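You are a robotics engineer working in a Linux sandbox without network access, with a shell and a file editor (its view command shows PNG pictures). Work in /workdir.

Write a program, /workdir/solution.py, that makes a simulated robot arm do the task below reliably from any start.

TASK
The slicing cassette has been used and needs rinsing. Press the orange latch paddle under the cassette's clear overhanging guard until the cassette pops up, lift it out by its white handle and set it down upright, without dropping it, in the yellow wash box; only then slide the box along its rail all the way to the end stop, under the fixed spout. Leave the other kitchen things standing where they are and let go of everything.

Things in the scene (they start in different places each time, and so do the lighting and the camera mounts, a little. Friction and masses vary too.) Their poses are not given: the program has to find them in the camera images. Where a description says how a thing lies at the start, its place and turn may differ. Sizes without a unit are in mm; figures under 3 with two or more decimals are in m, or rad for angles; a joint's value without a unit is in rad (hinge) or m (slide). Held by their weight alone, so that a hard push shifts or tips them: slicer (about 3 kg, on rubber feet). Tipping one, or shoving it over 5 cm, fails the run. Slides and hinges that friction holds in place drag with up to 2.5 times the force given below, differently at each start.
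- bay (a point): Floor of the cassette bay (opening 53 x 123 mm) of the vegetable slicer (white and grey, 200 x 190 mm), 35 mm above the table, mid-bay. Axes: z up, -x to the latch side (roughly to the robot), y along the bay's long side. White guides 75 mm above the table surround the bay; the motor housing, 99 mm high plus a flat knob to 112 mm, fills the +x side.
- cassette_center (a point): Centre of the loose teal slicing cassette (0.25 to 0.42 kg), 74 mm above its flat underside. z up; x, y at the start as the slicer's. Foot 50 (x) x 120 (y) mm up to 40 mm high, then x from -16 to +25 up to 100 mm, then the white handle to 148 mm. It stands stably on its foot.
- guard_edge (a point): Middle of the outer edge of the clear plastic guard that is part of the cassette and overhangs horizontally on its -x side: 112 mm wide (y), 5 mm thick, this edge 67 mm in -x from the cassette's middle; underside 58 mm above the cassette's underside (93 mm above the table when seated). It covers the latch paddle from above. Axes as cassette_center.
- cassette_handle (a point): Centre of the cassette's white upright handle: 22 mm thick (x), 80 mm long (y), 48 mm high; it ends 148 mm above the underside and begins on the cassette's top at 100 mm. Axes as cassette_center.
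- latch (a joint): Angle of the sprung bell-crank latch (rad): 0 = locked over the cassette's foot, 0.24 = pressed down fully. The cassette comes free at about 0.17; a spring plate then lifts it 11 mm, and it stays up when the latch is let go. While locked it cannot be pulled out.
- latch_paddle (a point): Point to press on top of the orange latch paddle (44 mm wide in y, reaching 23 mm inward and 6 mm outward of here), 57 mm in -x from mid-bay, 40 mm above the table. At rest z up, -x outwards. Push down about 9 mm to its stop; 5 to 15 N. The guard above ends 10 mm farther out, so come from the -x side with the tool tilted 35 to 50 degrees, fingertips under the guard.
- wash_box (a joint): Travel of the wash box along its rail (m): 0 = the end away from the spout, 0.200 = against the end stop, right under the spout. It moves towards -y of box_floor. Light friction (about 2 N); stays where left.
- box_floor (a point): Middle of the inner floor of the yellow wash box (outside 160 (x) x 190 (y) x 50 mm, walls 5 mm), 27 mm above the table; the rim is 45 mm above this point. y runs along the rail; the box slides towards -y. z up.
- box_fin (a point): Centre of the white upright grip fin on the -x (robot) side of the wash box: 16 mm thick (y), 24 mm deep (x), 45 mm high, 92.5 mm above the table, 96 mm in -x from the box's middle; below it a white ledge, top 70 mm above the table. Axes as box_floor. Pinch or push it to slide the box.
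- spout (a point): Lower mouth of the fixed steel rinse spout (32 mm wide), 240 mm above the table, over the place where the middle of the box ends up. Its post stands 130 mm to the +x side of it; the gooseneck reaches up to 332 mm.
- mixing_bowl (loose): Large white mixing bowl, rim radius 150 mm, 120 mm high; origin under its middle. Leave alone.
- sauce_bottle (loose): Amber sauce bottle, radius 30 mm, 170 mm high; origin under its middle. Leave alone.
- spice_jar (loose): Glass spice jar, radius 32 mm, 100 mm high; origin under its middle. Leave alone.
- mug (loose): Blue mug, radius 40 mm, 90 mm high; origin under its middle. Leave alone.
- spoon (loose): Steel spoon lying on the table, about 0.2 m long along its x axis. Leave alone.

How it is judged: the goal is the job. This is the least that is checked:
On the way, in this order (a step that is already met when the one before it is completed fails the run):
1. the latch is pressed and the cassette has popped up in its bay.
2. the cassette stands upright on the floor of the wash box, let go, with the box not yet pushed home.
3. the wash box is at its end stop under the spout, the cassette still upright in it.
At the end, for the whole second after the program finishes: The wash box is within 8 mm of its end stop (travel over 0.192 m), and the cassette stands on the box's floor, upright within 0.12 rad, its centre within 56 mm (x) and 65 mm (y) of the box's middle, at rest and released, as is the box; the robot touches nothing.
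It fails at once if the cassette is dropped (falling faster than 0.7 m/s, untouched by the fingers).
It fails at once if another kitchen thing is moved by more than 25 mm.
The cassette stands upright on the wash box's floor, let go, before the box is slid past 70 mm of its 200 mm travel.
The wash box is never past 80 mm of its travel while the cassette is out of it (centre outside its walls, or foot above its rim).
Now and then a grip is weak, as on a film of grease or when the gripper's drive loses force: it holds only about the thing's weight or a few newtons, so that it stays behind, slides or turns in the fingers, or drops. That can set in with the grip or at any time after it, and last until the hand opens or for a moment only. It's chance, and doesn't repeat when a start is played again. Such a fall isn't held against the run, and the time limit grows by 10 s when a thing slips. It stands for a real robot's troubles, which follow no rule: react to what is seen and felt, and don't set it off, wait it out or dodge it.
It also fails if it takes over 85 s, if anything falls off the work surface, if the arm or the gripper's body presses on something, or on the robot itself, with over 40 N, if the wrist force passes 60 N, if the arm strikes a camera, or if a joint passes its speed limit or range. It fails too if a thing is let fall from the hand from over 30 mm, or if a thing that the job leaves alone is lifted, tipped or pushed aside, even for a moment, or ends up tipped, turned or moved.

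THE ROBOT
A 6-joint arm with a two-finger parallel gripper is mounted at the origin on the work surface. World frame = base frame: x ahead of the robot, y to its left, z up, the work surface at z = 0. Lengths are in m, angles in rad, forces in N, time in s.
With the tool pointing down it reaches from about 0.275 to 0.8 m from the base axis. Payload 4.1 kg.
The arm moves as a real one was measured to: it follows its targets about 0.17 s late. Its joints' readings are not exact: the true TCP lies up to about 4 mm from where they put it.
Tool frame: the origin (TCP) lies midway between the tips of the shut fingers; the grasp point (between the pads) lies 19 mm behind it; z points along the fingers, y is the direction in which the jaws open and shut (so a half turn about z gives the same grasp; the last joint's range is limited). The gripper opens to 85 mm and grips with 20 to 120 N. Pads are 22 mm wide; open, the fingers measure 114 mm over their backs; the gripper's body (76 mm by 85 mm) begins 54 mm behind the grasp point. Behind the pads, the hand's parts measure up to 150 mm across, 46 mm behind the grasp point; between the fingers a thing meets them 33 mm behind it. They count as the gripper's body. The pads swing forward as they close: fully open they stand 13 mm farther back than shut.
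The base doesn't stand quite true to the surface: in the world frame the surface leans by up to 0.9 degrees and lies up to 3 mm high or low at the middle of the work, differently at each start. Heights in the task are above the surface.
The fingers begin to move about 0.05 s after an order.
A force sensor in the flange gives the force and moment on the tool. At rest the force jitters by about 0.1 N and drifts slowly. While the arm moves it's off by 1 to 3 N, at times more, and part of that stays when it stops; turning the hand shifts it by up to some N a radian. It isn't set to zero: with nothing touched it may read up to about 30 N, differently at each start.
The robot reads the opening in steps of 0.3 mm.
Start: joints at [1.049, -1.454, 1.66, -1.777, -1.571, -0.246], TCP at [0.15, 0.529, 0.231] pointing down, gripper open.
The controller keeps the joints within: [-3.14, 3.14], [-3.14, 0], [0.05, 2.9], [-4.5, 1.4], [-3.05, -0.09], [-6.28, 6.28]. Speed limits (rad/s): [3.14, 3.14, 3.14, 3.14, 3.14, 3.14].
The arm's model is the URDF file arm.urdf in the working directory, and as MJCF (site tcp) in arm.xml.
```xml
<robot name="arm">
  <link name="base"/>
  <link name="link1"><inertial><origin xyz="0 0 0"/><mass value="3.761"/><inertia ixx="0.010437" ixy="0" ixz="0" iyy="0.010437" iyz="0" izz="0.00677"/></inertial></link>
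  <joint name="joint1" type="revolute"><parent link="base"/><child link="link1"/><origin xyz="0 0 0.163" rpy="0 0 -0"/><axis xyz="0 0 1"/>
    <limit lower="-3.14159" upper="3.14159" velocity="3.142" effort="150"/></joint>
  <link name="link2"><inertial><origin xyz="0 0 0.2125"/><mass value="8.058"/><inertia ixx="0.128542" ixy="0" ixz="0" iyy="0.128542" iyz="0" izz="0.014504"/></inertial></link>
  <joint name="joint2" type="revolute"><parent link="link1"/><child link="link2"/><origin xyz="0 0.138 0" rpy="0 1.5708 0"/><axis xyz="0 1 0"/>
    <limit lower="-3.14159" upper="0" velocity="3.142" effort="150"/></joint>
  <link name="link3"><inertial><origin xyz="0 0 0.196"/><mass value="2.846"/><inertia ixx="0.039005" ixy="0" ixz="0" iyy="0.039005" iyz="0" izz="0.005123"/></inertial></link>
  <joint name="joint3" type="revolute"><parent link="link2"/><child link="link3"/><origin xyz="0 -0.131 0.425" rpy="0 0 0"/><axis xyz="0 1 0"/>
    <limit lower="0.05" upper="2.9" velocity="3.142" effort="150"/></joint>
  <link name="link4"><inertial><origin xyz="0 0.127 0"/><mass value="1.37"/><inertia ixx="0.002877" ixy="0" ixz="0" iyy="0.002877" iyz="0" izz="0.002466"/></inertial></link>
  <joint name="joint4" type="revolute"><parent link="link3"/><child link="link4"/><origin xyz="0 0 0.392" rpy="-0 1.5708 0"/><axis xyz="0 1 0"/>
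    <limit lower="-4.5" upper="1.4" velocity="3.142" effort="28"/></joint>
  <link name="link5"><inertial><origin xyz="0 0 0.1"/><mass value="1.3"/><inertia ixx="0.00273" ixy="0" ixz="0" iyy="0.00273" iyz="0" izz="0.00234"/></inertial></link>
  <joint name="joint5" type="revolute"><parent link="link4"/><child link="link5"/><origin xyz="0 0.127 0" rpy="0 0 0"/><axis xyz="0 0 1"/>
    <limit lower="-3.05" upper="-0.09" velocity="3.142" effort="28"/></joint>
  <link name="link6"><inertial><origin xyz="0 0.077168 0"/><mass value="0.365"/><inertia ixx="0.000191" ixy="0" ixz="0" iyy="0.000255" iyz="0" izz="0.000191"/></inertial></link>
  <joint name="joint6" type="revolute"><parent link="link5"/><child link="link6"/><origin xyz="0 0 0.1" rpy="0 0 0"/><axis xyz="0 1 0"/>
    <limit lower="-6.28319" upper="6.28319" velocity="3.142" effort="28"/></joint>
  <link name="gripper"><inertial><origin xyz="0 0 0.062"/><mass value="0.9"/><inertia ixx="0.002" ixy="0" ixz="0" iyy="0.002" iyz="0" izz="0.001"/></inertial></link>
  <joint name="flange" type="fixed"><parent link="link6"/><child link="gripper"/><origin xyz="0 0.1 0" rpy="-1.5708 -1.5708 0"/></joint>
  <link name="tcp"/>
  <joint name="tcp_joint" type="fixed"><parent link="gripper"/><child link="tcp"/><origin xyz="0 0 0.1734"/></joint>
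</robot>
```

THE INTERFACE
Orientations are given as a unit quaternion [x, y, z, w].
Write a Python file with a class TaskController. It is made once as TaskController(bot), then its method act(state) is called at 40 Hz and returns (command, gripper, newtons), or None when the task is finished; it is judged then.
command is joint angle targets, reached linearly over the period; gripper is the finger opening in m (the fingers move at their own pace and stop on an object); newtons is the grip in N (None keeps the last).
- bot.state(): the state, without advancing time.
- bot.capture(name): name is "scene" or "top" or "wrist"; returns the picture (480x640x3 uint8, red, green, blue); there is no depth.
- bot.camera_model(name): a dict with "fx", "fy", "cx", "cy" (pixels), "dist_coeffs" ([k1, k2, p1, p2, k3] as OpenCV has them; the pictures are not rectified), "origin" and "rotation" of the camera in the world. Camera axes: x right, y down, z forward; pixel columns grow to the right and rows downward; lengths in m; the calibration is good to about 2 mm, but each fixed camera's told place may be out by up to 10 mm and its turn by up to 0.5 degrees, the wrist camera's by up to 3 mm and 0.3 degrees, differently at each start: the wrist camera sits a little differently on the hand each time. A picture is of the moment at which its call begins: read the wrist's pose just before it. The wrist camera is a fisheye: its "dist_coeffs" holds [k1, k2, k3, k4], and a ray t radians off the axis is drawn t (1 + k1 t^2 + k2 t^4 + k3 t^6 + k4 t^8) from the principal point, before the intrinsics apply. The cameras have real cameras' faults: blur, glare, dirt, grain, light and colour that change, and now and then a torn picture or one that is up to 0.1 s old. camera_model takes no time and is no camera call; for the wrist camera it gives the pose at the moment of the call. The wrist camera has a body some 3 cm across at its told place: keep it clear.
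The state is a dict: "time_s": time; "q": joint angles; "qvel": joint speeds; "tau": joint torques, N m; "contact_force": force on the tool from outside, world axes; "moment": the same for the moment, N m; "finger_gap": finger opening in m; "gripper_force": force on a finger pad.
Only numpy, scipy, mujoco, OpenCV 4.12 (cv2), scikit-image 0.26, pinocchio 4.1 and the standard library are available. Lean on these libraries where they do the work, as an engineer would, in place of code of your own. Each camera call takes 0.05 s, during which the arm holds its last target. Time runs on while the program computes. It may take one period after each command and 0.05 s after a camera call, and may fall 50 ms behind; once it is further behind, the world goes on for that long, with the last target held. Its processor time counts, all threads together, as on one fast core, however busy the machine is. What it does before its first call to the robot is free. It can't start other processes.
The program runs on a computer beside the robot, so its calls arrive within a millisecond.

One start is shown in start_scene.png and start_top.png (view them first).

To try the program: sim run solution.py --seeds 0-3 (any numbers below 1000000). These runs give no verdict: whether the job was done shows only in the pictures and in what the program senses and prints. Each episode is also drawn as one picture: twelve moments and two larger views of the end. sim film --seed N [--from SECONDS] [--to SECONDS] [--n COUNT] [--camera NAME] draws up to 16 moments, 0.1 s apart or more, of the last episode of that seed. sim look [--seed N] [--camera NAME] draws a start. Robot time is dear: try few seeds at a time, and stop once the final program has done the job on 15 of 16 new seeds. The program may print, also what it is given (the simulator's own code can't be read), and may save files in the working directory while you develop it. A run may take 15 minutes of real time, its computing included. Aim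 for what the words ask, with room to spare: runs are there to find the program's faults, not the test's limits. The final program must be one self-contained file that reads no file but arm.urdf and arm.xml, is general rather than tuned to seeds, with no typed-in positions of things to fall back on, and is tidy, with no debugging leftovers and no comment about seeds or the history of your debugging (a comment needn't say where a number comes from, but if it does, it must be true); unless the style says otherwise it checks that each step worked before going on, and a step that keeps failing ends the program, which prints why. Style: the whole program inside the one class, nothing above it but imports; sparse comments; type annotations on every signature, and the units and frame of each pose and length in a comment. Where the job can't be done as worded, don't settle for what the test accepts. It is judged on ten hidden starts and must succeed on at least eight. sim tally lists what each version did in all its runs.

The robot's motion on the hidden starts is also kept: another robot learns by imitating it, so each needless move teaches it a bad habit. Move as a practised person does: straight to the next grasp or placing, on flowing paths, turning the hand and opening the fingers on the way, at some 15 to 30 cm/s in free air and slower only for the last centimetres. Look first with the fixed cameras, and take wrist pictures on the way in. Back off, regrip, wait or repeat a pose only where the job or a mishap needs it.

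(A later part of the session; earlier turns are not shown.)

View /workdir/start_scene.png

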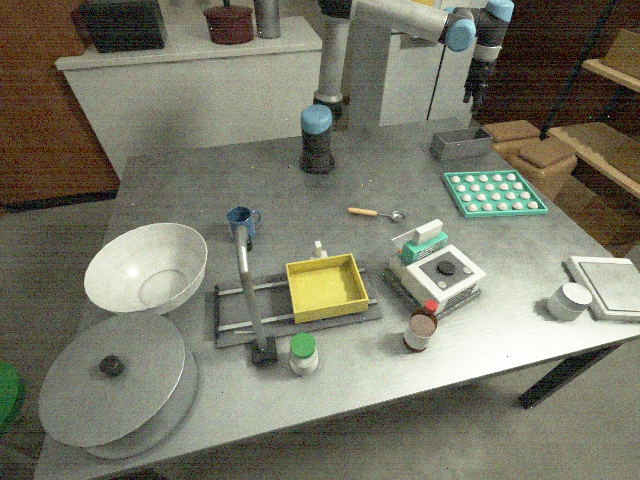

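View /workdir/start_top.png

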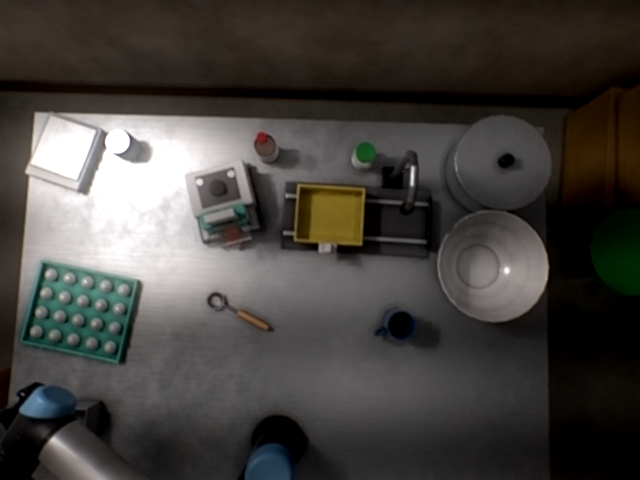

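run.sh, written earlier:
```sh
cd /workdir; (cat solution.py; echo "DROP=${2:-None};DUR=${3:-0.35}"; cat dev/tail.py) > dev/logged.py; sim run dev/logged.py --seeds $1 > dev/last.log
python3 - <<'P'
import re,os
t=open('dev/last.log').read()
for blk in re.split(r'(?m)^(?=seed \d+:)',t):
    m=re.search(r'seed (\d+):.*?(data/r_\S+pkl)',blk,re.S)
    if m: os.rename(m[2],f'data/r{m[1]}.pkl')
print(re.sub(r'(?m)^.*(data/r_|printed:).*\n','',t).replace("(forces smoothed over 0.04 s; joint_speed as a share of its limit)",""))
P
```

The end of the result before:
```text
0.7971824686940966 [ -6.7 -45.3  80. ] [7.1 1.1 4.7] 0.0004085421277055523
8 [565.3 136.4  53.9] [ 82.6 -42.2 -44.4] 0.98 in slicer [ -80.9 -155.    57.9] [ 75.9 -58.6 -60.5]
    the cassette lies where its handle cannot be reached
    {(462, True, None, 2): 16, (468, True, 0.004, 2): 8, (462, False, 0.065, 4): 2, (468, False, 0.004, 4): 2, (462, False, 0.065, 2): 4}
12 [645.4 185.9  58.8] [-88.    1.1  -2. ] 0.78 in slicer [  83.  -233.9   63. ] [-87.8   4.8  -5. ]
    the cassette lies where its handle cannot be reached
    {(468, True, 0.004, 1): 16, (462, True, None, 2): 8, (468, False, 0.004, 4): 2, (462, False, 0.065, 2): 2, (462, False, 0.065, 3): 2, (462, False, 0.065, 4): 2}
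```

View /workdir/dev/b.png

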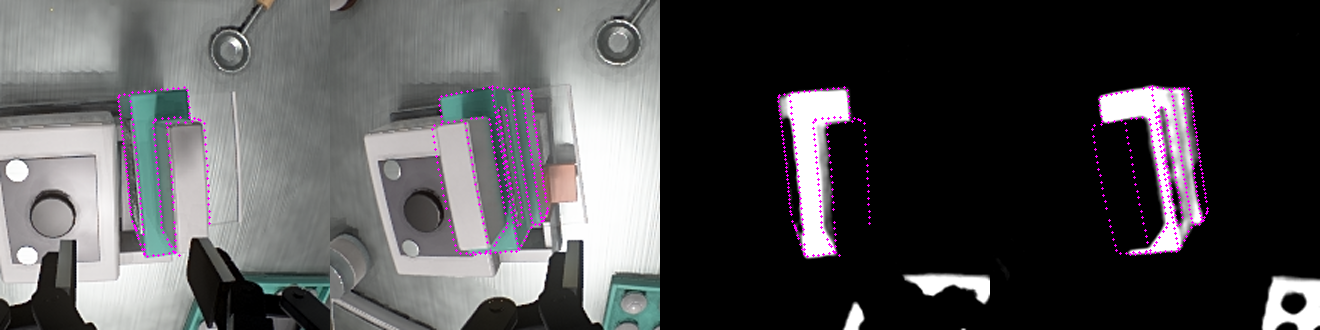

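```bash
cd /workdir; PYTHONPATH=dev python3 - <<'E'
from ed import *
rep('''        grid = np.mgrid[20:620:4, 20:460:4].reshape(2, -1).T
''','''        lattice = np.mgrid[20:620:4, 20:460:4]
        grid = lattice.reshape(2, -1).T
''')
rep('''            mine = (teal > 0.5) & (np.linalg.norm(level - spot, axis=1) < 0.22)
            if mine.sum() < 20:
''','''            blobs = label(teal.reshape(lattice[0].shape) > 0.5, np.ones((3, 3)))[0].ravel()
            closeness = np.exp(-(np.linalg.norm((level - spot)[:, :2], axis=1) / 0.11) ** 2) * (blobs > 0)
            mine = (blobs > 0) & (blobs == np.bincount(blobs, closeness).argmax())
            if mine.sum() < 20:
''')
rep("spot * (1, 1, 0))","spot)")
rep("import gaussian_filter1d","import gaussian_filter1d, label")
rep('''        fits = []
        for pose in ranked(rough[:10] + turned)[:16]:
''','''        upright = [self.pose((*centre[:2], z), (tilt, 0, 0)) for z, tilt in product((0.05, 0.09, 0.13), (-0.3, 0, 0.3))]
        fits = []
        for pose in ranked(rough[:10] + turned)[:14] + ranked(ranked(upright)[:4]):
''')
rep(".min() < 0.3:",".min() < 0.18:")
rep("range(0, 76, 15)","range(0, 91, 15)")
E
OMP_NUM_THREADS=1 python3 dev/t6.py 8 9 10 12 13 14 16 | cut -c1-260; bash dev/run.sh 8,13,16,18,19,20,21 "(0.9,2.1)"
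```

```text
8 [565.3 136.4  53.9] [ 82.6 -42.2 -44.4] 0.98 in slicer [ -80.9 -155.    57.9] [ 75.9 -58.6 -60.5]
    [  0.   19.2 127.6] [ 80.2 -80.2  61.5] [-0.   -0.97 -0.26] [ 8.  5. 27.] [0. 0. 0.]
    {(468, True, 0.004, 2): 6, (462, True, None, 2): 2, (469, False, 0.065, 4): 1}
9 [556.1 203.1  11.6] [ -5.9 -51.7 -10. ] 0.86 in slicer [-87.8 -78.3  17.6] [-16.5 -50.1 -32.2]
    [ -0.   0. 116.] [ 127.3 -127.3   -0. ] [-0.  0. -1.] [ 8.  5. 27.] [0. 0. 0.]
    {(469, False, 0.065, 2): 1}
10 [620.7 -42.7  62. ] [-67.5   3.3  -3.9] 0.94 in slicer [ -41.1 -201.9   65.9] [-66.8  13.6 -19.9]
    [ -0.   -2.2 122.4] [-110.4  110.4   29.6] [ 0.    0.5  -0.87] [ 8.  5. 27.] [ -0.  -0. -90.]
    {(468, False, 0.004, 1): 4, (469, False, 0.065, 2): 1}
12 [645.9 188.1  60.4] [  1.3 119.5 131.1] 0.89 in slicer [  83.7 -231.8   64.5] [  6.3 117.5 129.1]
    [  0.   19.2 127.6] [ 80.2  80.2 -61.5] [-0.   -0.97 -0.26] [ 8.  5. 27.] [0. 0. 0.]
    {(468, True, 0.004, 1): 14, (468, False, 0.004, 4): 1, (462, True, None, 2): 1, (462, False, 0.065, 2): 1, (462, False, 0.065, 3): 1, (469, False, 0.065, 4): 1}
13 [551.  276.4  82.1] [ 7.1  1.2 11.4] 0.8 in slicer [ -6.9 -45.6  82.5] [7.2 0.9 4.7]
    [  0.  -0. 116.] [ 127.3 -127.3    0. ] [ 0. -0. -1.] [ 8.  5. 27.] [0. 0. 0.]
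    {(469, False, 0.065, 2): 1}
14 [597.1  21.8   2.9] [-5.1  0.2  2. ] 0.87 in slicer [ -88.6 -186.3   10.4] [ -5.    1.6 -20.7]
    [ -0.   0. 116.] [ 127.3 -127.3   -0. ] [-0.  0. -1.] [ 8.  5. 27.] [0. 0. 0.]
    {(469, False, 0.065, 1): 1}
16 [531.5 -74.9  49.2] [24.6  4.1 17.1] 0.91 in slicer [-139.  -211.3   50.4] [25.  -1.8 -8.4]
    [ -0.   -0.9 119.2] [ 119.3 -119.3   15.7] [-0.   -0.26 -0.97] [ 8.  5. 27.] [0. 0. 0.]
    {(469, False, 0.065, 2): 1}
seed 8: ran (27.53 s, 2.16 s of it while the program computed)
  peaks : {'wrist_N': 28.56, 'joint_speed': 0.58}
    The cassette is not standing in the box; taking it again.
    Done: the cassette stands in the wash box under the spout.
seed 13: ran (26.82 s, 2.22 s of it while the program computed)
  peaks : {'wrist_N': 25.97, 'joint_speed': 0.6}
    The cassette is not standing in the box; taking it again.
    Done: the cassette stands in the wash box under the spout.
seed 16: ran (28.47 s, 2.34 s of it while the program computed)
  peaks : {'wrist_N': 31.49, 'joint_speed': 0.58}
    The cassette is not standing in the box; taking it again.
    Done: the cassette stands in the wash box under the spout.
seed 18: ran (6.82 s, 0.14 s of it while the program computed)
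  peaks : {'wrist_N': 27.24, 'joint_speed': 0.36}
    Giving up: the cassette was not seen to pop up
seed 19: stopped at 16.80 s: the arm or the gripper's body pressed on something with over 40 N (gripper body/arm wrist3 on station_c10) (16.8 s, 2.21 s of it while the program computed)
  peaks : {'wrist_N': 90.69, 'joint_speed': 0.94}
    The cassette is not standing in the box; taking it again.
seed 20: ran (16.13 s, 2.46 s of it while the program computed)
  peaks : {'wrist_N': 27.65, 'joint_speed': 0.59}
    The cassette is not standing in the box; taking it again.
    Giving up: the cassette lies where its handle cannot be reached
seed 21: ran (44.26 s, 5.86 s of it while the program computed)
  peaks : {'wrist_N': 28.62, 'joint_speed': 0.69}
    The cassette is not standing in the box; taking it again.
    The cassette is not standing in the box; taking it again.
    Done: the cassette stands in the wash box under the spout.
seed 8 drawn, picture: /workdir/pics/film_58_8.png
seed 13 drawn, picture: /workdir/pics/film_58_13.png
seed 16 drawn, picture: /workdir/pics/film_58_16.png
seed 18 drawn, picture: /workdir/pics/film_58_18.png
seed 19 drawn, picture: /workdir/pics/film_58_19.png
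seed 20 drawn, picture: /workdir/pics/film_58_20.png
seed 21 drawn, picture: /workdir/pics/film_58_21.png
7 run
```

```bash
cd /workdir; python3 dev/show.py 18 fpl 3.2 7 3; cp dev/a.png dev/b.png; python3 dev/show.py 19 l 14.8 17 3 2>&1 | tail -1; OMP_NUM_THREADS=1 python3 dev/t6.py 20 21; python3 dev/show.py 21 l 15 30 12
```

View /workdir/dev/b.png

View /workdir/pics/film_58_19.png

View /workdir/dev/a.png

```text
0 top 0.00 v=  0 loaded [650.9 137.4  -0. ] [ 0.  -0.  11.7] 0.69 
0 top 0.00 v=  0 loaded [651. 137.  -0.] [ 0. -0. 12.] 0.70 
1 scene 0.05 v=  0 loaded [653.8 136.5  -0. ] [ 0.  -0.  11.8] 0.79 
0 top 0.00 v=  0 box [ 523.4 -193.1   -0. ] [ 0.  -0.   3.3] 0.83 
0 top 0.00 v=  0 box [ 523.5 -194.1   -0. ] [ 0.  -0.   3.3] 0.86 
1 scene 0.05 v=  0 box [ 521.7 -190.8   -0. ] [ 0.  -0.   3.2] 0.83 
2 wrist 2.29 v=285 loaded [645.3 129.1  -1.7] [ 0.1 -0.5 10.7] 0.60 
3 wrist 2.64 v=212 loaded [645.3 131.9  -0.5] [ 0.2 -0.6 10.2] 0.67 
4 wrist 2.84 v=155 loaded [646.5 132.3  -1. ] [ 0.3 -0.6 10.2] 0.60 
5 wrist 3.24 v= 75 loaded [645.5 133.3  -0.1] [ 0.1 -0.6 10. ] 0.60 
6 wrist 3.49 v= 97 loaded [645.6 133.3   0.2] [ 0.  -0.6 10. ] 0.47 
7 wrist 4.87 v= 39 cassette [644.9 133.3  46.4] [-0.  -0.5 10.2] 0.43 inhand [-53.2  -0.6  -6.9]
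8 wrist 4.94 v= 48 cassette [646.1 133.5  46.5] [ 0.  -0.5 10.1] 0.44 inhand [-55.6  -0.8  -3.9]
9 wrist 5.02 v= 79 cassette [646.  133.5  46.4] [ 0.  -0.3 10.1] 0.42 inhand [-58.9  -0.8  -0.5]
10 wrist 5.09 v=113 loaded [646.8 133.7  11.3] [ 0.1 -0.5 10.4] 0.34 
11 wrist 5.17 v=139 loaded [647.6 134.1   9.7] [ 0.2 -0.5 10.4] 0.33 
12 wrist 5.24 v=146 loaded [646.4 133.6  11.1] [ 0.1 -0.6 10.3] 0.43 
13 wrist 5.32 v=128 loaded [646.4 133.5  10.8] [ 0.1 -0.6 10.3] 0.43 
14 wrist 5.39 v= 86 loaded [646.5 133.6  10.8] [ 0.1 -0.6 10.3] 0.44 
15 wrist 5.47 v= 48 loaded [646.8 133.7  10.7] [ 0.1 -0.5 10.2] 0.45 
3.24 [-99.5   0.4  72.2] v75 [4.7 1.5 1.8] 0.0 0 unlatch/wait
3.37 [-90.2  -0.8  68.2] v85 [4.1 1.7 1.7] 0.0 0 unlatch/wait
3.44 [-83.8  -1.   65.6] v96 [4.9 2.2 1.9] 0.0 0 unlatch/wait
3.57 [-72.3  -1.1  61. ] v93 [4.9 1.6 2. ] 0.0 0 unlatch/wait
3.64 [-66.3  -1.   58.6] v84 [4.4 1.8 1.9] 0.0 0 unlatch/wait
3.72 [-60.9  -0.9  56.4] v71 [4.9 2.3 1.5] 0.0 0 unlatch
3.79 [-56.5  -0.6  54.8] v52 [5.  1.6 1.3] 0.0 0 unlatch
3.87 [-53.7  -0.3  53.3] v33 [5.4 2.1 1.8] 0.0 0 unlatch
3.94 [-52.3  -0.1  51.8] v24 [4.7 1.8 1.7] 0.0 0 unlatch
4.02 [-51.8  -0.1  50.2] v20 [4.8 2.  1.7] 0.0 0 unlatch
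4.09 [-51.7  -0.   48.7] v20 [5.2 2.  1.6] 0.0 0 unlatch
4.17 [-51.7  -0.   47.5] v16 [-0.6  1.1  7.4] -0.0 3 unlatch
4.24 [-51.8   0.   46. ] v19 [-2.7  0.3  8.2] -0.0 4 unlatch
4.32 [-52.   -0.   44.6] v20 [-4.4  0.   8.6] -0.0 4 unlatch
4.39 [-52.2  -0.   43. ] v20 [-5.3 -0.2  8.6] -0.0 4 unlatch
4.47 [-52.3  -0.   41.5] v20 [-2.8  0.3  7.5] -0.0 4 unlatch
4.54 [-52.5  -0.   40. ] v19 [-2.5  0.4  7.8] -0.0 4 unlatch
4.62 [-52.6  -0.   38.6] v18 [-0.7  0.9  8.3] -0.0 4 unlatch
4.69 [-52.5  -0.1  37.9] v5 [-10.4  -0.7  21.1] -0.0 11 unlatch/wait
4.77 [-52.5  -0.   37.8] v8 [-11.6  -1.   21.6] -0.0 12 unlatch/wait
4.84 [-53.  -0.  39.] v31 [6.8 2.4 6.3] -0.0 2 unlatch/glance
5.02 [-57.8  -0.1  46.5] v79 [5.1 1.6 1.4] 0.0 0 unlatch/sight_slicer/glance
5.24 [-83.   -0.2  58.3] v146 [5.3 2.2 1.4] 0.0 0 unlatch/sight_slicer/glance
FileNotFoundError: [Errno 2] No such file or directory: 'data/r19.pkl'
20 [631.7 157.5  19.2] [ 40.1  77.2 -42.9] 0.93 in slicer [  86.4 -123.8   24.8] [ 50.5  73.1 -54.2]
    the cassette lies where its handle cannot be reached
    {(468, True, 0.004, 1): 32, (468, True, 0.004, 2): 8}
21 [612.7  24.6   6.7] [ 1.  11.6  2.6] 0.43 in slicer [  80.4 -294.1    9.4] [ 1.4 11.1  0.6]
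    [  0.  -0. 116.] [ 127.3 -127.3    0. ] [ 0. -0. -1.] [ 8.  5. 27.] [0. 0. 0.]
    {(469, False, 0.065, 2): 1}
15.25 [ -31.4 -136.4  280.1] v114 [-3.2 -1.7 -0.3] 49.9 0 release/look_around/wait
15.55 [  28.7 -136.1  281.1] v247 [-1.9 -2.2 -0.3] 49.9 0 release/look_around/wait
15.85 [  88.2 -136.   280.9] v106 [-0.9 -2.   0.5] 49.9 0 release/look_around/wait
16.15 [  98.5 -135.9  280.9] v3 [-2.1 -2.2  0. ] 49.9 0 release/look_around/wait
18.32 [  99.4 -138.9  278.8] v45 [-2.6 -1.8 -0.1] 80.2 0 grasp/wait
18.62 [ 103.6 -161.4  262.5] v137 [-3.2 -0.9  1. ] 85.1 0 grasp/wait
18.92 [ 110.9 -201.5  233.5] v186 [-1.7 -2.5 -0.1] 85.1 0 grasp/wait
19.22 [ 118.9 -245.9  201.2] v172 [ 0.1 -2.   0.5] 85.1 0 grasp/wait
19.52 [ 124.8 -279.7  176.7] v100 [-0.2 -1.8 -0.6] 85.1 0 grasp/wait
19.82 [ 126.7 -292.1  166.6] v18 [-0. -2. -0.] 85.1 0 grasp/wait
20.17 [ 125.1 -293.1  158.7] v31 [-0.7 -2.1  0.4] 85.1 0 grasp/wait
20.52 [ 122.  -293.7  145.2] v45 [-0.1 -2.2  0.2] 85.1 0 grasp/wait
20.87 [ 118.3 -294.3  129.4] v41 [-0.8 -2.4  0.1] 85.1 0 grasp/wait
21.17 [ 115.7 -294.8  117.9] v33 [-0.4 -2.3 -0.1] 85.1 0 grasp/wait
21.47 [ 114.  -295.1  110.6] v15 [-0.7 -1.8 -0.2] 85.1 0 grasp/wait
21.77 [ 113.6 -295.1  108.8] v6 [-0.4 -1.3  1.3] 65.9 1 grasp
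22.07 [ 113.7 -294.7  110.8] v2 [-10.2   1.9  26.8] 19.8 13 grasp
22.37 [ 113.6 -294.9  110.6] v0 [-9.7  1.  22.6] 0.3 12 release/wait
22.67 [ 113.3 -295.7  109.9] v11 [-7.7 -5.9  9.9] 43.4 5 release/wait
23.12 [ 113.5 -295.1  108.8] v2 [-0.5 -2.   0.1] 85.1 0 release/look_around/withdraw/wait
23.42 [ 119.4 -294.2  133.2] v163 [-0.4 -1.9 -0.9] 85.1 0 release/look_around/withdraw/wait
23.72 [ 126.6 -293.   183. ] v190 [-0.2 -1.6 -0.8] 85.1 0 release/look_around/withdraw/wait
24.02 [ 127.  -293.1  244.5] v159 [-0.5 -2.   1.3] 85.1 0 release/look_around/wait
24.32 [ 128.3 -283.3  263.8] v67 [-0.9 -1.9  0.4] 85.1 0 release/look_around/wait
24.62 [ 133.9 -255.6  268.3] v117 [-1.3 -3.2  0.2] 85.1 0 release/look_around/wait
24.92 [ 141.2 -218.6  273.7] v127 [-2.5 -1.7  1.2] 85.1 0 release/look_around/wait
25.22 [ 147.8 -185.3  278.5] v93 [-1.6 -3.1 -0.4] 85.1 0 release/look_around/wait
25.52 [ 151.2 -167.5  281. ] v25 [-2.  -2.1  0.4] 85.1 0 release/look_around/wait
25.87 [ 151.6 -165.3  281.3] v0 [-2.4 -2.5 -0.2] 85.1 0 release/look_around/wait
26.17 [ 135.4 -165.5  281. ] v148 [-1.5 -2.4  0. ] 85.1 0 release/look_around/wait
26.47 [  69.9 -165.6  281.3] v243 [-1.6 -2.7  0.2] 85.1 0 release/look_around/wait
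26.77 [  18.1 -165.8  280.7] v69 [-2.6 -2.5 -0.3] 85.1 0 release/look_around/wait
29.56 [  11.7 -165.9  280.2] v0 [-2.1 -2.5  0.2] 85.1 0 grasp/wait
29.86 [  15.8 -170.2  276. ] v69 [-2.9 -1.4  0.6] 85.1 0 grasp/wait
```

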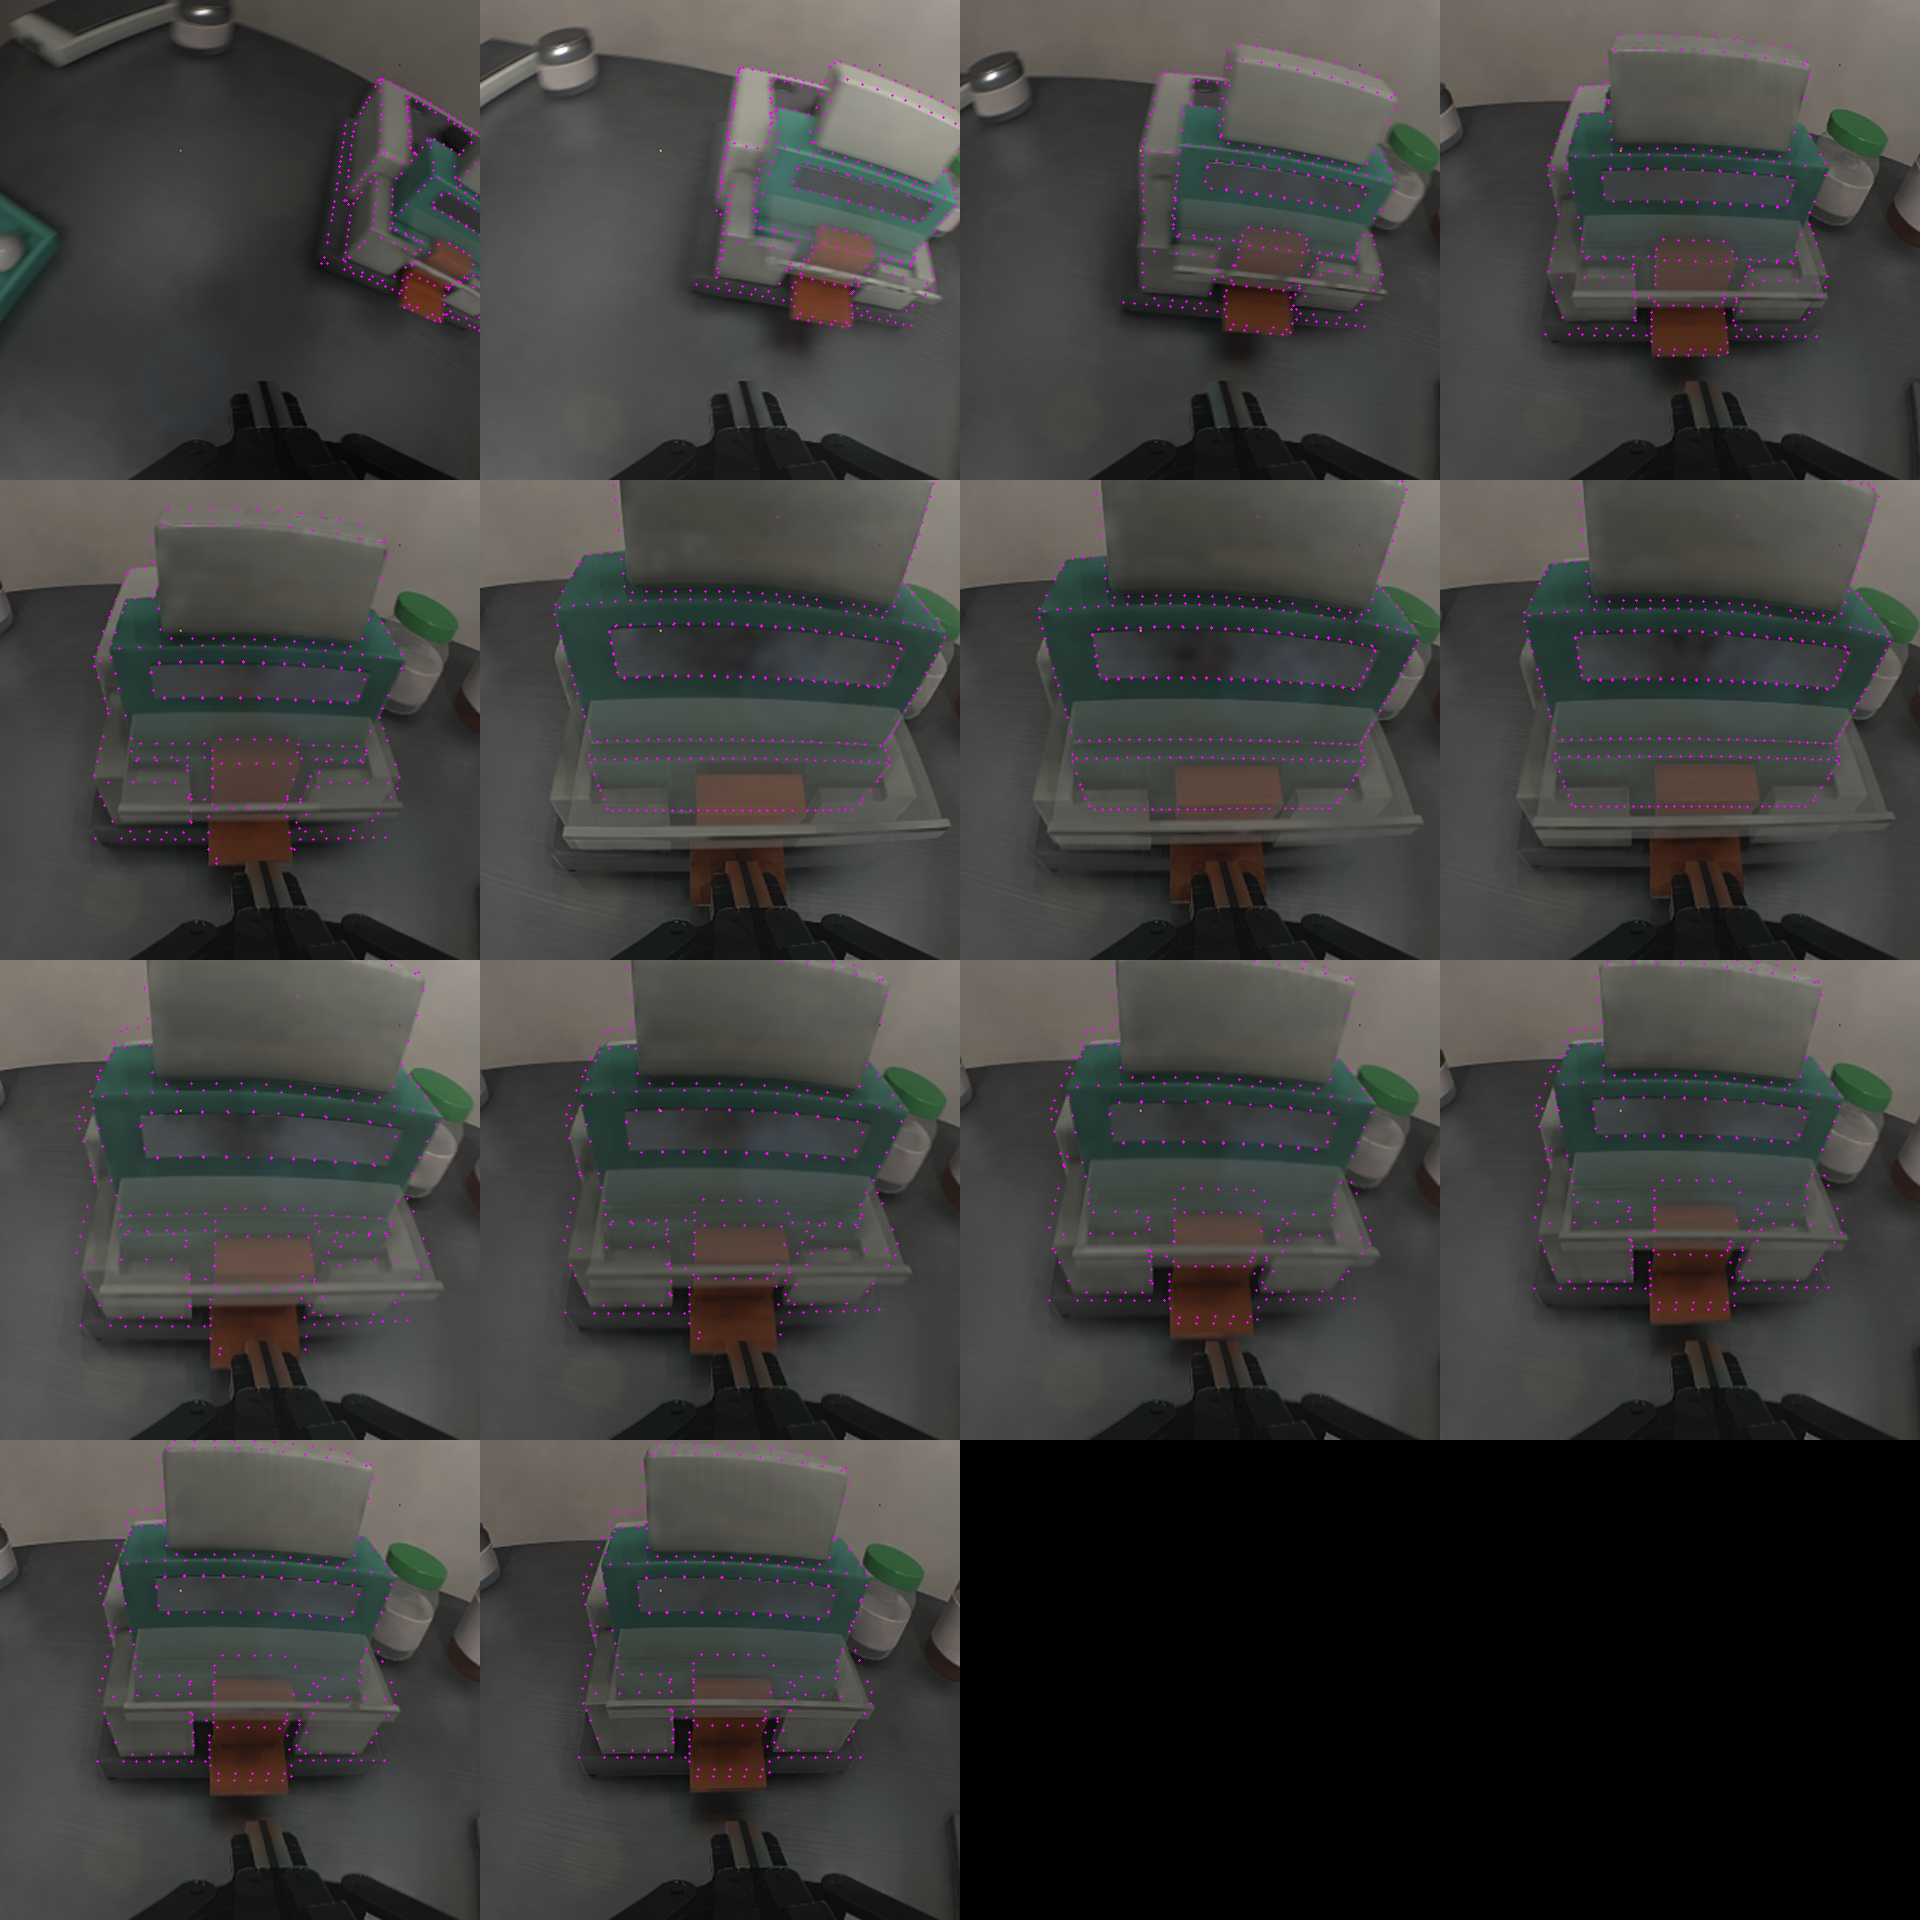

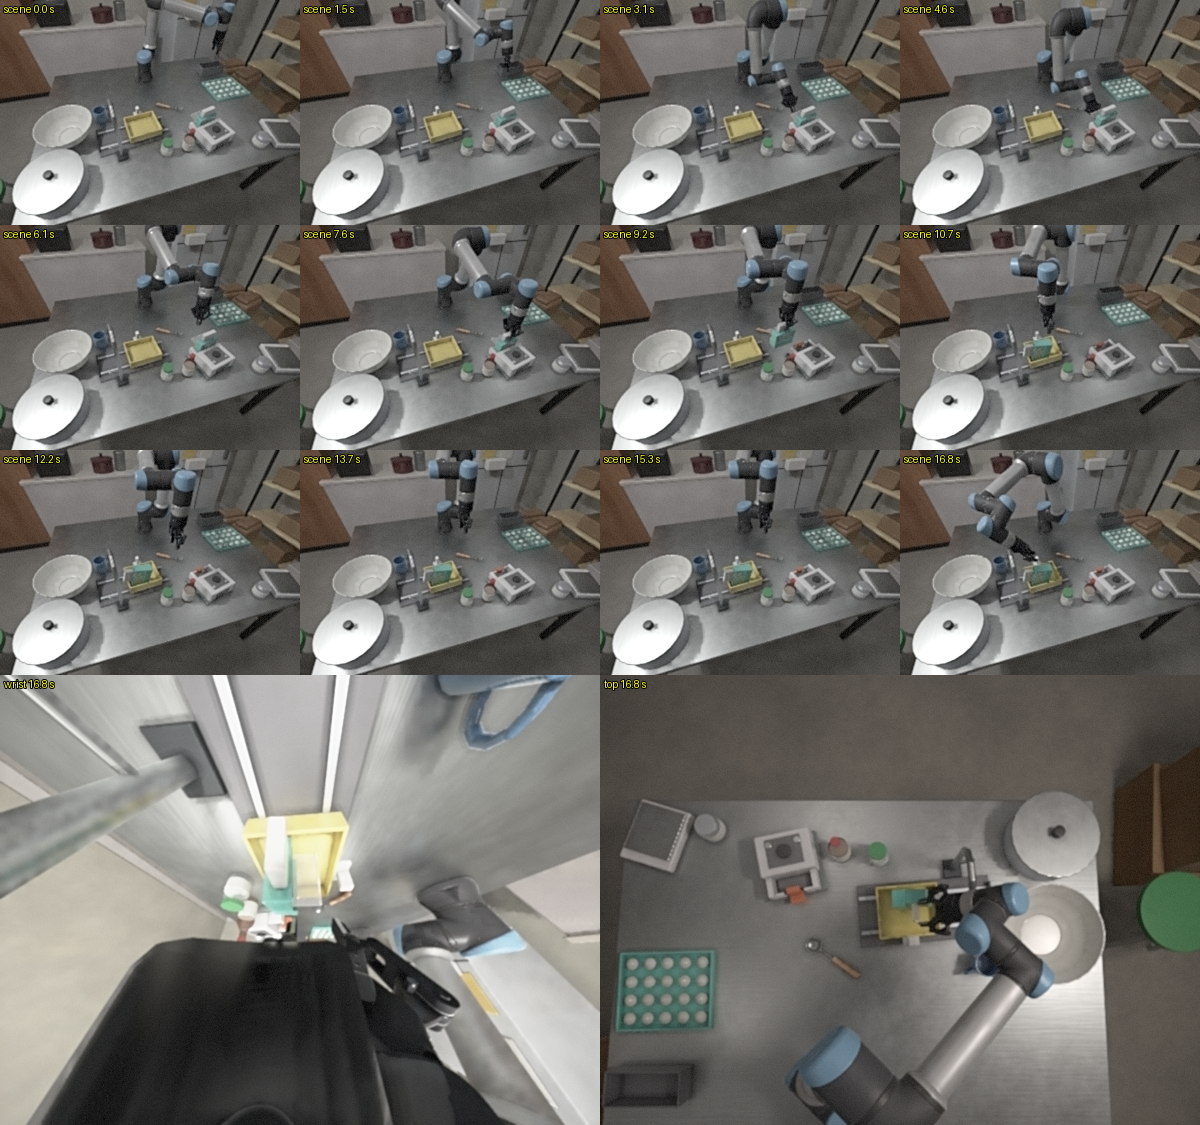

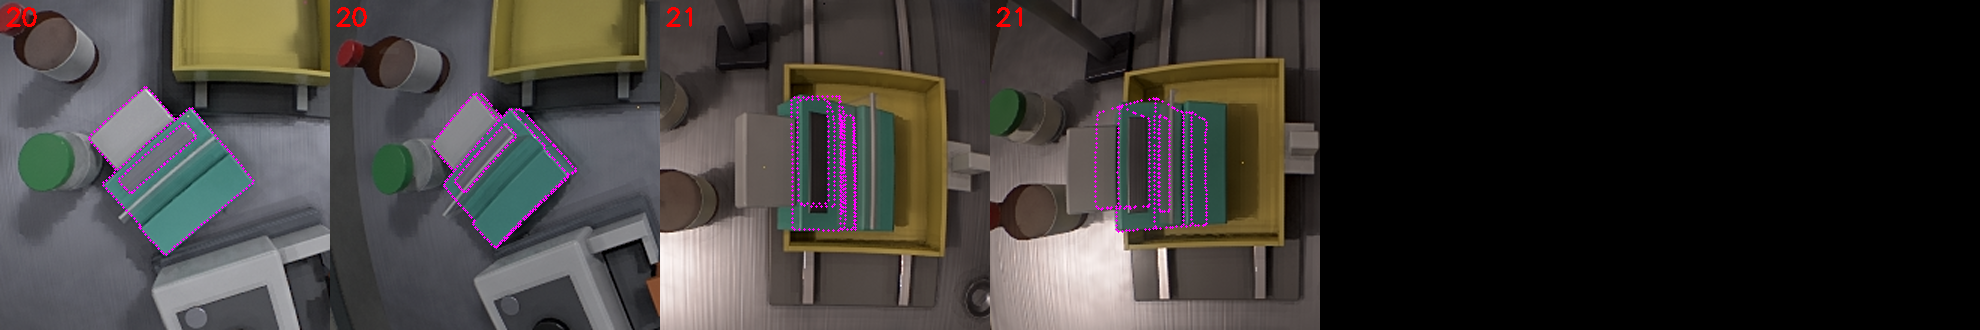

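```bash
cd /workdir; PYTHONPATH=dev python3 - <<'E'
from ed import *
rep("        return np.maximum(expected, 0) + 0.3 * np.abs(shade)\n","        exposure = np.clip(strips[..., 0].mean() / 140, 0.25, 1)\n        return (np.maximum(expected, 0) + 0.3 * np.abs(shade)) / exposure\n")
rep("    SEEN = 0.45  # share of a shape's edges that must be found in a picture","    SEEN, SURE = 0.4, 0.62  # share of edges to be found, for a thing that is expected and for one searched for")
rep('''self.fit_fallen(views, spot)
            if share > self.SEEN:''','''self.fit_fallen(views, spot)
            if share > self.SURE:''')
rep('''        upright = [self.pose((*centre[:2], z), (tilt, 0, 0)) for z, tilt in product((0.05, 0.09, 0.13), (-0.3, 0, 0.3))]
''','''        tilts = ((0, 0, 0), (-0.3, 0, 0), (0.3, 0, 0), (0, -0.95, 0), (0, 0.95, 0))
        likely = [self.pose((*centre[:2], z), tilt) for z, tilt in product((0.05, 0.09, 0.13), tilts)]
''')
rep("ranked(ranked(upright)[:4])","ranked(ranked(likely)[:5])")
func("sight_slicer",'''
    def sight_slicer(self, sightings: list[np.ndarray], pressed: bool) -> Generator:
        """Update the slicer's pose from a wrist picture; the median outvotes a stale or torn one."""
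        view = yield from self.glance()
        doubt = 0.006 if sightings else 0.01
        spread = (doubt, doubt, 0.005, 0.008, 0.008, 0.02)
        if pressed:  # the cassette's height is uncertain now, so it is left out
            pose, share = self.fit(view, self.slicer_shape, self.slicer, spread, [(self.cassette_shape, self.cassette)])
        else:
            pose, share = self.fit(view, self.loaded_shape, self.slicer, spread)
        if share > self.SEEN:
            sightings.append(pose)
            self.slicer = self.middle(sightings[-4:])
''')
import ed
ed.s=ed.s.replace("self.sight_slicer(sightings)","self.sight_slicer(sightings, presses > 0)")
rep('''        for attempt in range(self.TRIES):
            sightings: list[np.ndarray] = []
''','''        sightings: list[np.ndarray] = []
        for presses in range(self.TRIES):
''')
rep('''            if not sightings:
                continue
''','''            while not sightings:
                if self.remaining() < -3:
                    raise self.Failure("the wrist camera does not show the slicer")
                yield from self.sight_slicer(sightings, False)
''')
rep("0.002 * attempt), 0.9","0.002 * presses), 0.9");rep("22 + 5 * attempt","22 + 5 * presses")
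rep('''            for _ in range(self.TRIES):
                view = yield from self.glance()
                halfway''','''            for _ in range(2 * self.TRIES):
                view = yield from self.glance()
                halfway''')
func("reachable",'''
    def reachable(self, grip: np.ndarray, stand: np.ndarray) -> bool:
        """Whether the arm has room all the way for a choice of `plan_grip`."""
        hand = self.shape(self.hand_blocks(min(self.handle_width(grip) + self.FINGER_ROOM, self.WIDEST)))
        obstacles = [*self.fixtures(), (self.spout_shape, self.box @ self.pose((0, -self.way, 0))),
                     (self.bottle_shape, self.bottle), (self.jar_shape, self.jar)]
        pick, put, back = self.cassette @ grip, self.box @ stand @ grip, self.pose((0, 0, -self.STANDOFF))
        for tool in (pick, put):
            guard = (self.guard_shape, tool @ np.linalg.inv(grip))
            if self.clearance(self.transform(tool, hand.points), [*obstacles, guard]) < 0.004:
                return False
        raised = [self.pose((0, 0, self.carry_height(pick) - tool[2, 3])) @ tool for tool in (pick, put)]
        route = [self.goal, pick @ back, pick, *raised, put, put @ back, self.at_fin(0.016, 0.19)]
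        joints = self.joints
        for start, goal in zip(route, route[1:]):
            for joints in self.joint_path(start, goal, joints)[1:]:
                tool = self.tool_pose(joints)
                arm = np.linspace(self.data.xpos[3:-1], self.data.xpos[4:], 6).reshape(-1, 3)
                if (np.abs(joints - self.model.jnt_range.T).min() < 0.18 or self.clearance(arm, obstacles) < 0.06
                        or self.clearance(self.transform(tool, hand.points[::3]), obstacles) < 0.004):
                    return False
            if np.abs(self.difference(goal, tool)).max() > 0.002:
                return False
        return True
''')
rep("self.reachable(grip, (self.cassette, self.box @ stand))","self.reachable(grip, stand)")
func("carry_height",'''
    def carry_height(self, pick: np.ndarray) -> float:
        """World z (m) of the TCP that takes the foot from `pick` over the slicer, and the bottle if near."""
        route = np.linspace(self.cassette[:2, 3], self.box[:2, 3])
        near = np.linalg.norm(route - self.bottle[:2, 3], axis=1).min() < (0.1 if self.in_bay() else 0.16)
        return max(self.slicer[2, 3] + self.GRIP_HEIGHT + (0.195 if near else 0.12), pick[2, 3] + 0.05)
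''')
rep("self.carry_height() - start","self.carry_height(self.goal) - start")
rep("    # Room to keep free: rail frame, cassette frame, and on the table under the bottle and the jar.\n    SPOUT = [(-25, 155, -25, 25, 230, 340, GREY), (105, 155, -25, 25, 0, 340, GREY)]\n",
"    # Room to keep free. Rail frame: round the spout, and over the crockery beyond it.\n    SPOUT = [(-35, 165, -35, 35, 0, 350, GREY), (-300, 300, -500, 60, 0, 125, GREY)]\n    # Cassette frame, then frames on the table under the bottle and the jar.\n")
rep('''-self.STANDOFF)))
            yield from self.wait(0.15)
        seconds''','''-self.STANDOFF)))
            if not (yield from self.wait(0.15, 15)):
                return False
        seconds''')
E
cat > dev/t8.py <<'E'
from u import *;from solution import TaskController as T
v=T(Fake(load(0)));bad=[]
for s in [1,2,3,4,5,6,7,8,9,10,11,12,13,14,15,16,17,18,20,21]:
    d=run(s);v.slicer=[f[3] for f in d['fits'] if f[0]==6][0];v.box=[f[3] for f in d['fits'] if f[1]=='box_shape'][1];o=[]
    for i,n,g,p,q in d['fits']:
        if 2<=i<=(11 if s!=18 else 9):
            w=getview(v,d,i);o.append(v.fit(w,getattr(v,n),g,(.004,.004,.005,.008,.008,.015),v.fixtures() if n[0]=='c' else [])[1])
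            if n[0]=='c': bad.append(v.fit(w,v.cassette_shape,p@v.pose((.06*(-1)**i,-.04,.02)),(0.004, 0.004, 0.006, 0.03, 0.03, 0.03),v.fixtures())[1])
    print(s,np.round(o,2))
print(np.percentile(bad,[50,90,100]))
E
export OMP_NUM_THREADS=1; python3 dev/t8.py; python3 dev/t3.py | cut -c1-20 | tr '\n' '|'; python3 - <<'E'
import re
s=open('dev/t6.py').read().replace("sys.settrace(tr)","pass").replace(";print('   ',dict(why))","");open('dev/t6.py','w').write(s)
E
time python3 dev/t6.py 8 9 10 12 13 14 16 20 21
```

```text
1 [0.68 0.69 0.72 0.68 0.64 0.69 0.9  0.79 0.71 0.63]
2 [0.71 0.67 0.67 0.67 0.6  0.62 0.77 0.81 0.78 0.78]
3 [0.66 0.66 0.64 0.68 0.65 0.69 0.94 0.82 0.88 0.8 ]
4 [0.72 0.68 0.61 0.66 0.6  0.52 0.95 0.74 0.55 0.7 ]
5 [0.78 0.7  0.71 0.64 0.67 0.65 0.93 0.73 0.88 0.78]
6 [0.65 0.68 0.69 0.66 0.61 0.63 0.95 0.55 0.67 0.76]
7 [0.69 0.68 0.78 0.72 0.65 0.75 0.9  0.83 0.8  0.76]
8 [0.69 0.65 0.66 0.7  0.69 0.71 0.94 0.68 0.71 0.71]
9 [0.75 0.69 0.68 0.63 0.66 0.7  0.84 0.65 0.69 0.67]
10 [0.7  0.68 0.69 0.64 0.64 0.71 0.88 0.8  0.7  0.76]
11 [0.67 0.63 0.67 0.67 0.62 0.6  0.84 0.81 0.72 0.74]
12 [0.71 0.73 0.68 0.62 0.63 0.65 0.83 0.93 0.84 0.65]
13 [0.76 0.71 0.7  0.64 0.68 0.7  0.9  0.75 0.81 0.63]
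14 [0.67 0.68 0.69 0.63 0.62 0.62 0.96 0.87 0.84 0.77]
15 [0.72 0.7  0.69 0.66 0.6  0.59 0.85 0.72 0.79 0.57]
16 [0.66 0.64 0.69 0.67 0.68 0.65 0.93 0.81 0.78 0.73]
17 [0.75 0.73 0.6  0.64 0.64 0.64 0.77 0.76 0.74 0.83]
18 [0.67 0.69 0.61 0.65 0.53 0.54 0.48 0.53]
20 [0.7  0.67 0.66 0.63 0.63 0.7  0.98 0.77 0.74 0.65]
21 [0.72 0.7  0.64 0.62 0.61 0.72 0.79 0.83 0.88 0.79]
[0.25669486 0.357393   0.52112676]
8 [569.7 115.   -2.3] [1.4 0.2 0.4] 0.87 in slicer [ -84.3 -176.4    1.6] [  1.7  -0.3 -20.9]
    [  0.  -0. 116.] [ 127.3 -127.3    0. ] [ 0. -0. -1.] [ 8.  5. 27.] [0. 0. 0.]
9 [556.2 203.2  11.3] [ -5.8 -51.8 -10.1] 0.87 in slicer [-87.7 -78.2  17.3] [-16.5 -50.2 -32.2]
    [ -0.   0. 116.] [ 127.3 -127.3   -0. ] [-0.  0. -1.] [ 8.  5. 27.] [0. 0. 0.]
10 [620.6 -42.7  62. ] [-67.5   3.3  -3.9] 0.94 in slicer [ -41.1 -201.9   65.9] [-66.8  13.6 -19.9]
    [ -0.   -2.2 122.4] [-110.4  110.4   29.6] [ 0.    0.5  -0.87] [ 8.  5. 27.] [ -0.  -0. -90.]
12 [645.9 188.   60.4] [  1.3 119.5 131.3] 0.91 in slicer [  83.6 -231.9   64.5] [  6.3 117.4 129.2]
    [  0.   19.2 127.6] [ 80.2 -80.2  61.5] [-0.   -0.97 -0.26] [ 8.  5. 27.] [0. 0. 0.]
13 [565.  163.1   1.8] [1.3 3.4 8.9] 0.74 in slicer [  -6.6 -159.6    2.4] [1.5 3.4 2.2]
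    [  0.  -0. 116.] [ 127.3 -127.3    0. ] [ 0. -0. -1.] [ 8.  5. 27.] [0. 0. 0.]
14 [597.   21.9   3.3] [-5.1  0.2  2. ] 0.87 in slicer [ -88.7 -186.2   10.8] [ -5.    1.6 -20.7]
    [  0.  -0. 116.] [ 127.3 -127.3    0. ] [ 0. -0. -1.] [ 8.  5. 27.] [0. 0. 0.]
16 [476.4 119.4  16.8] [ 21.7 -49.   41.7] 0.85 in slicer [-103.3  -12.4   18.8] [ 10.  -51.8  17.6]
    [ -0.   0. 116.] [ 127.3 -127.3   -0. ] [-0.  0. -1.] [ 8.  5. 27.] [0. 0. 0.]
20 [631.8 157.5  18.9] [ 40.  77. -43.] 0.93 in slicer [  86.4 -123.8   24.4] [ 50.3  73.  -54.2]
    the cassette lies where its handle cannot be reached
21 [572.   20.6  45.1] [-1.5 60.2  1.5] 0.9 in slicer [  39.2 -296.9   47.4] [-0.3 59.7 -0.2]
    the cassette lies where its handle cannot be reached
Traceback (most recent call last):
  File "/workdir/dev/t3.py", line 4, in <module>
    print(s,n,'%.2f %.3f'%(t,v.way),v.bottle[:3,3].round(2),v.jar[:3,3].round(2),v.carry_height().round(3))
                                                                                 ~~~~~~~~~~~~~~^^
TypeError: TaskController.carry_height() missing 1 required positional argument: 'pick'

real	0m19.072s
user	0m18.883s
sys	0m0.180s
```

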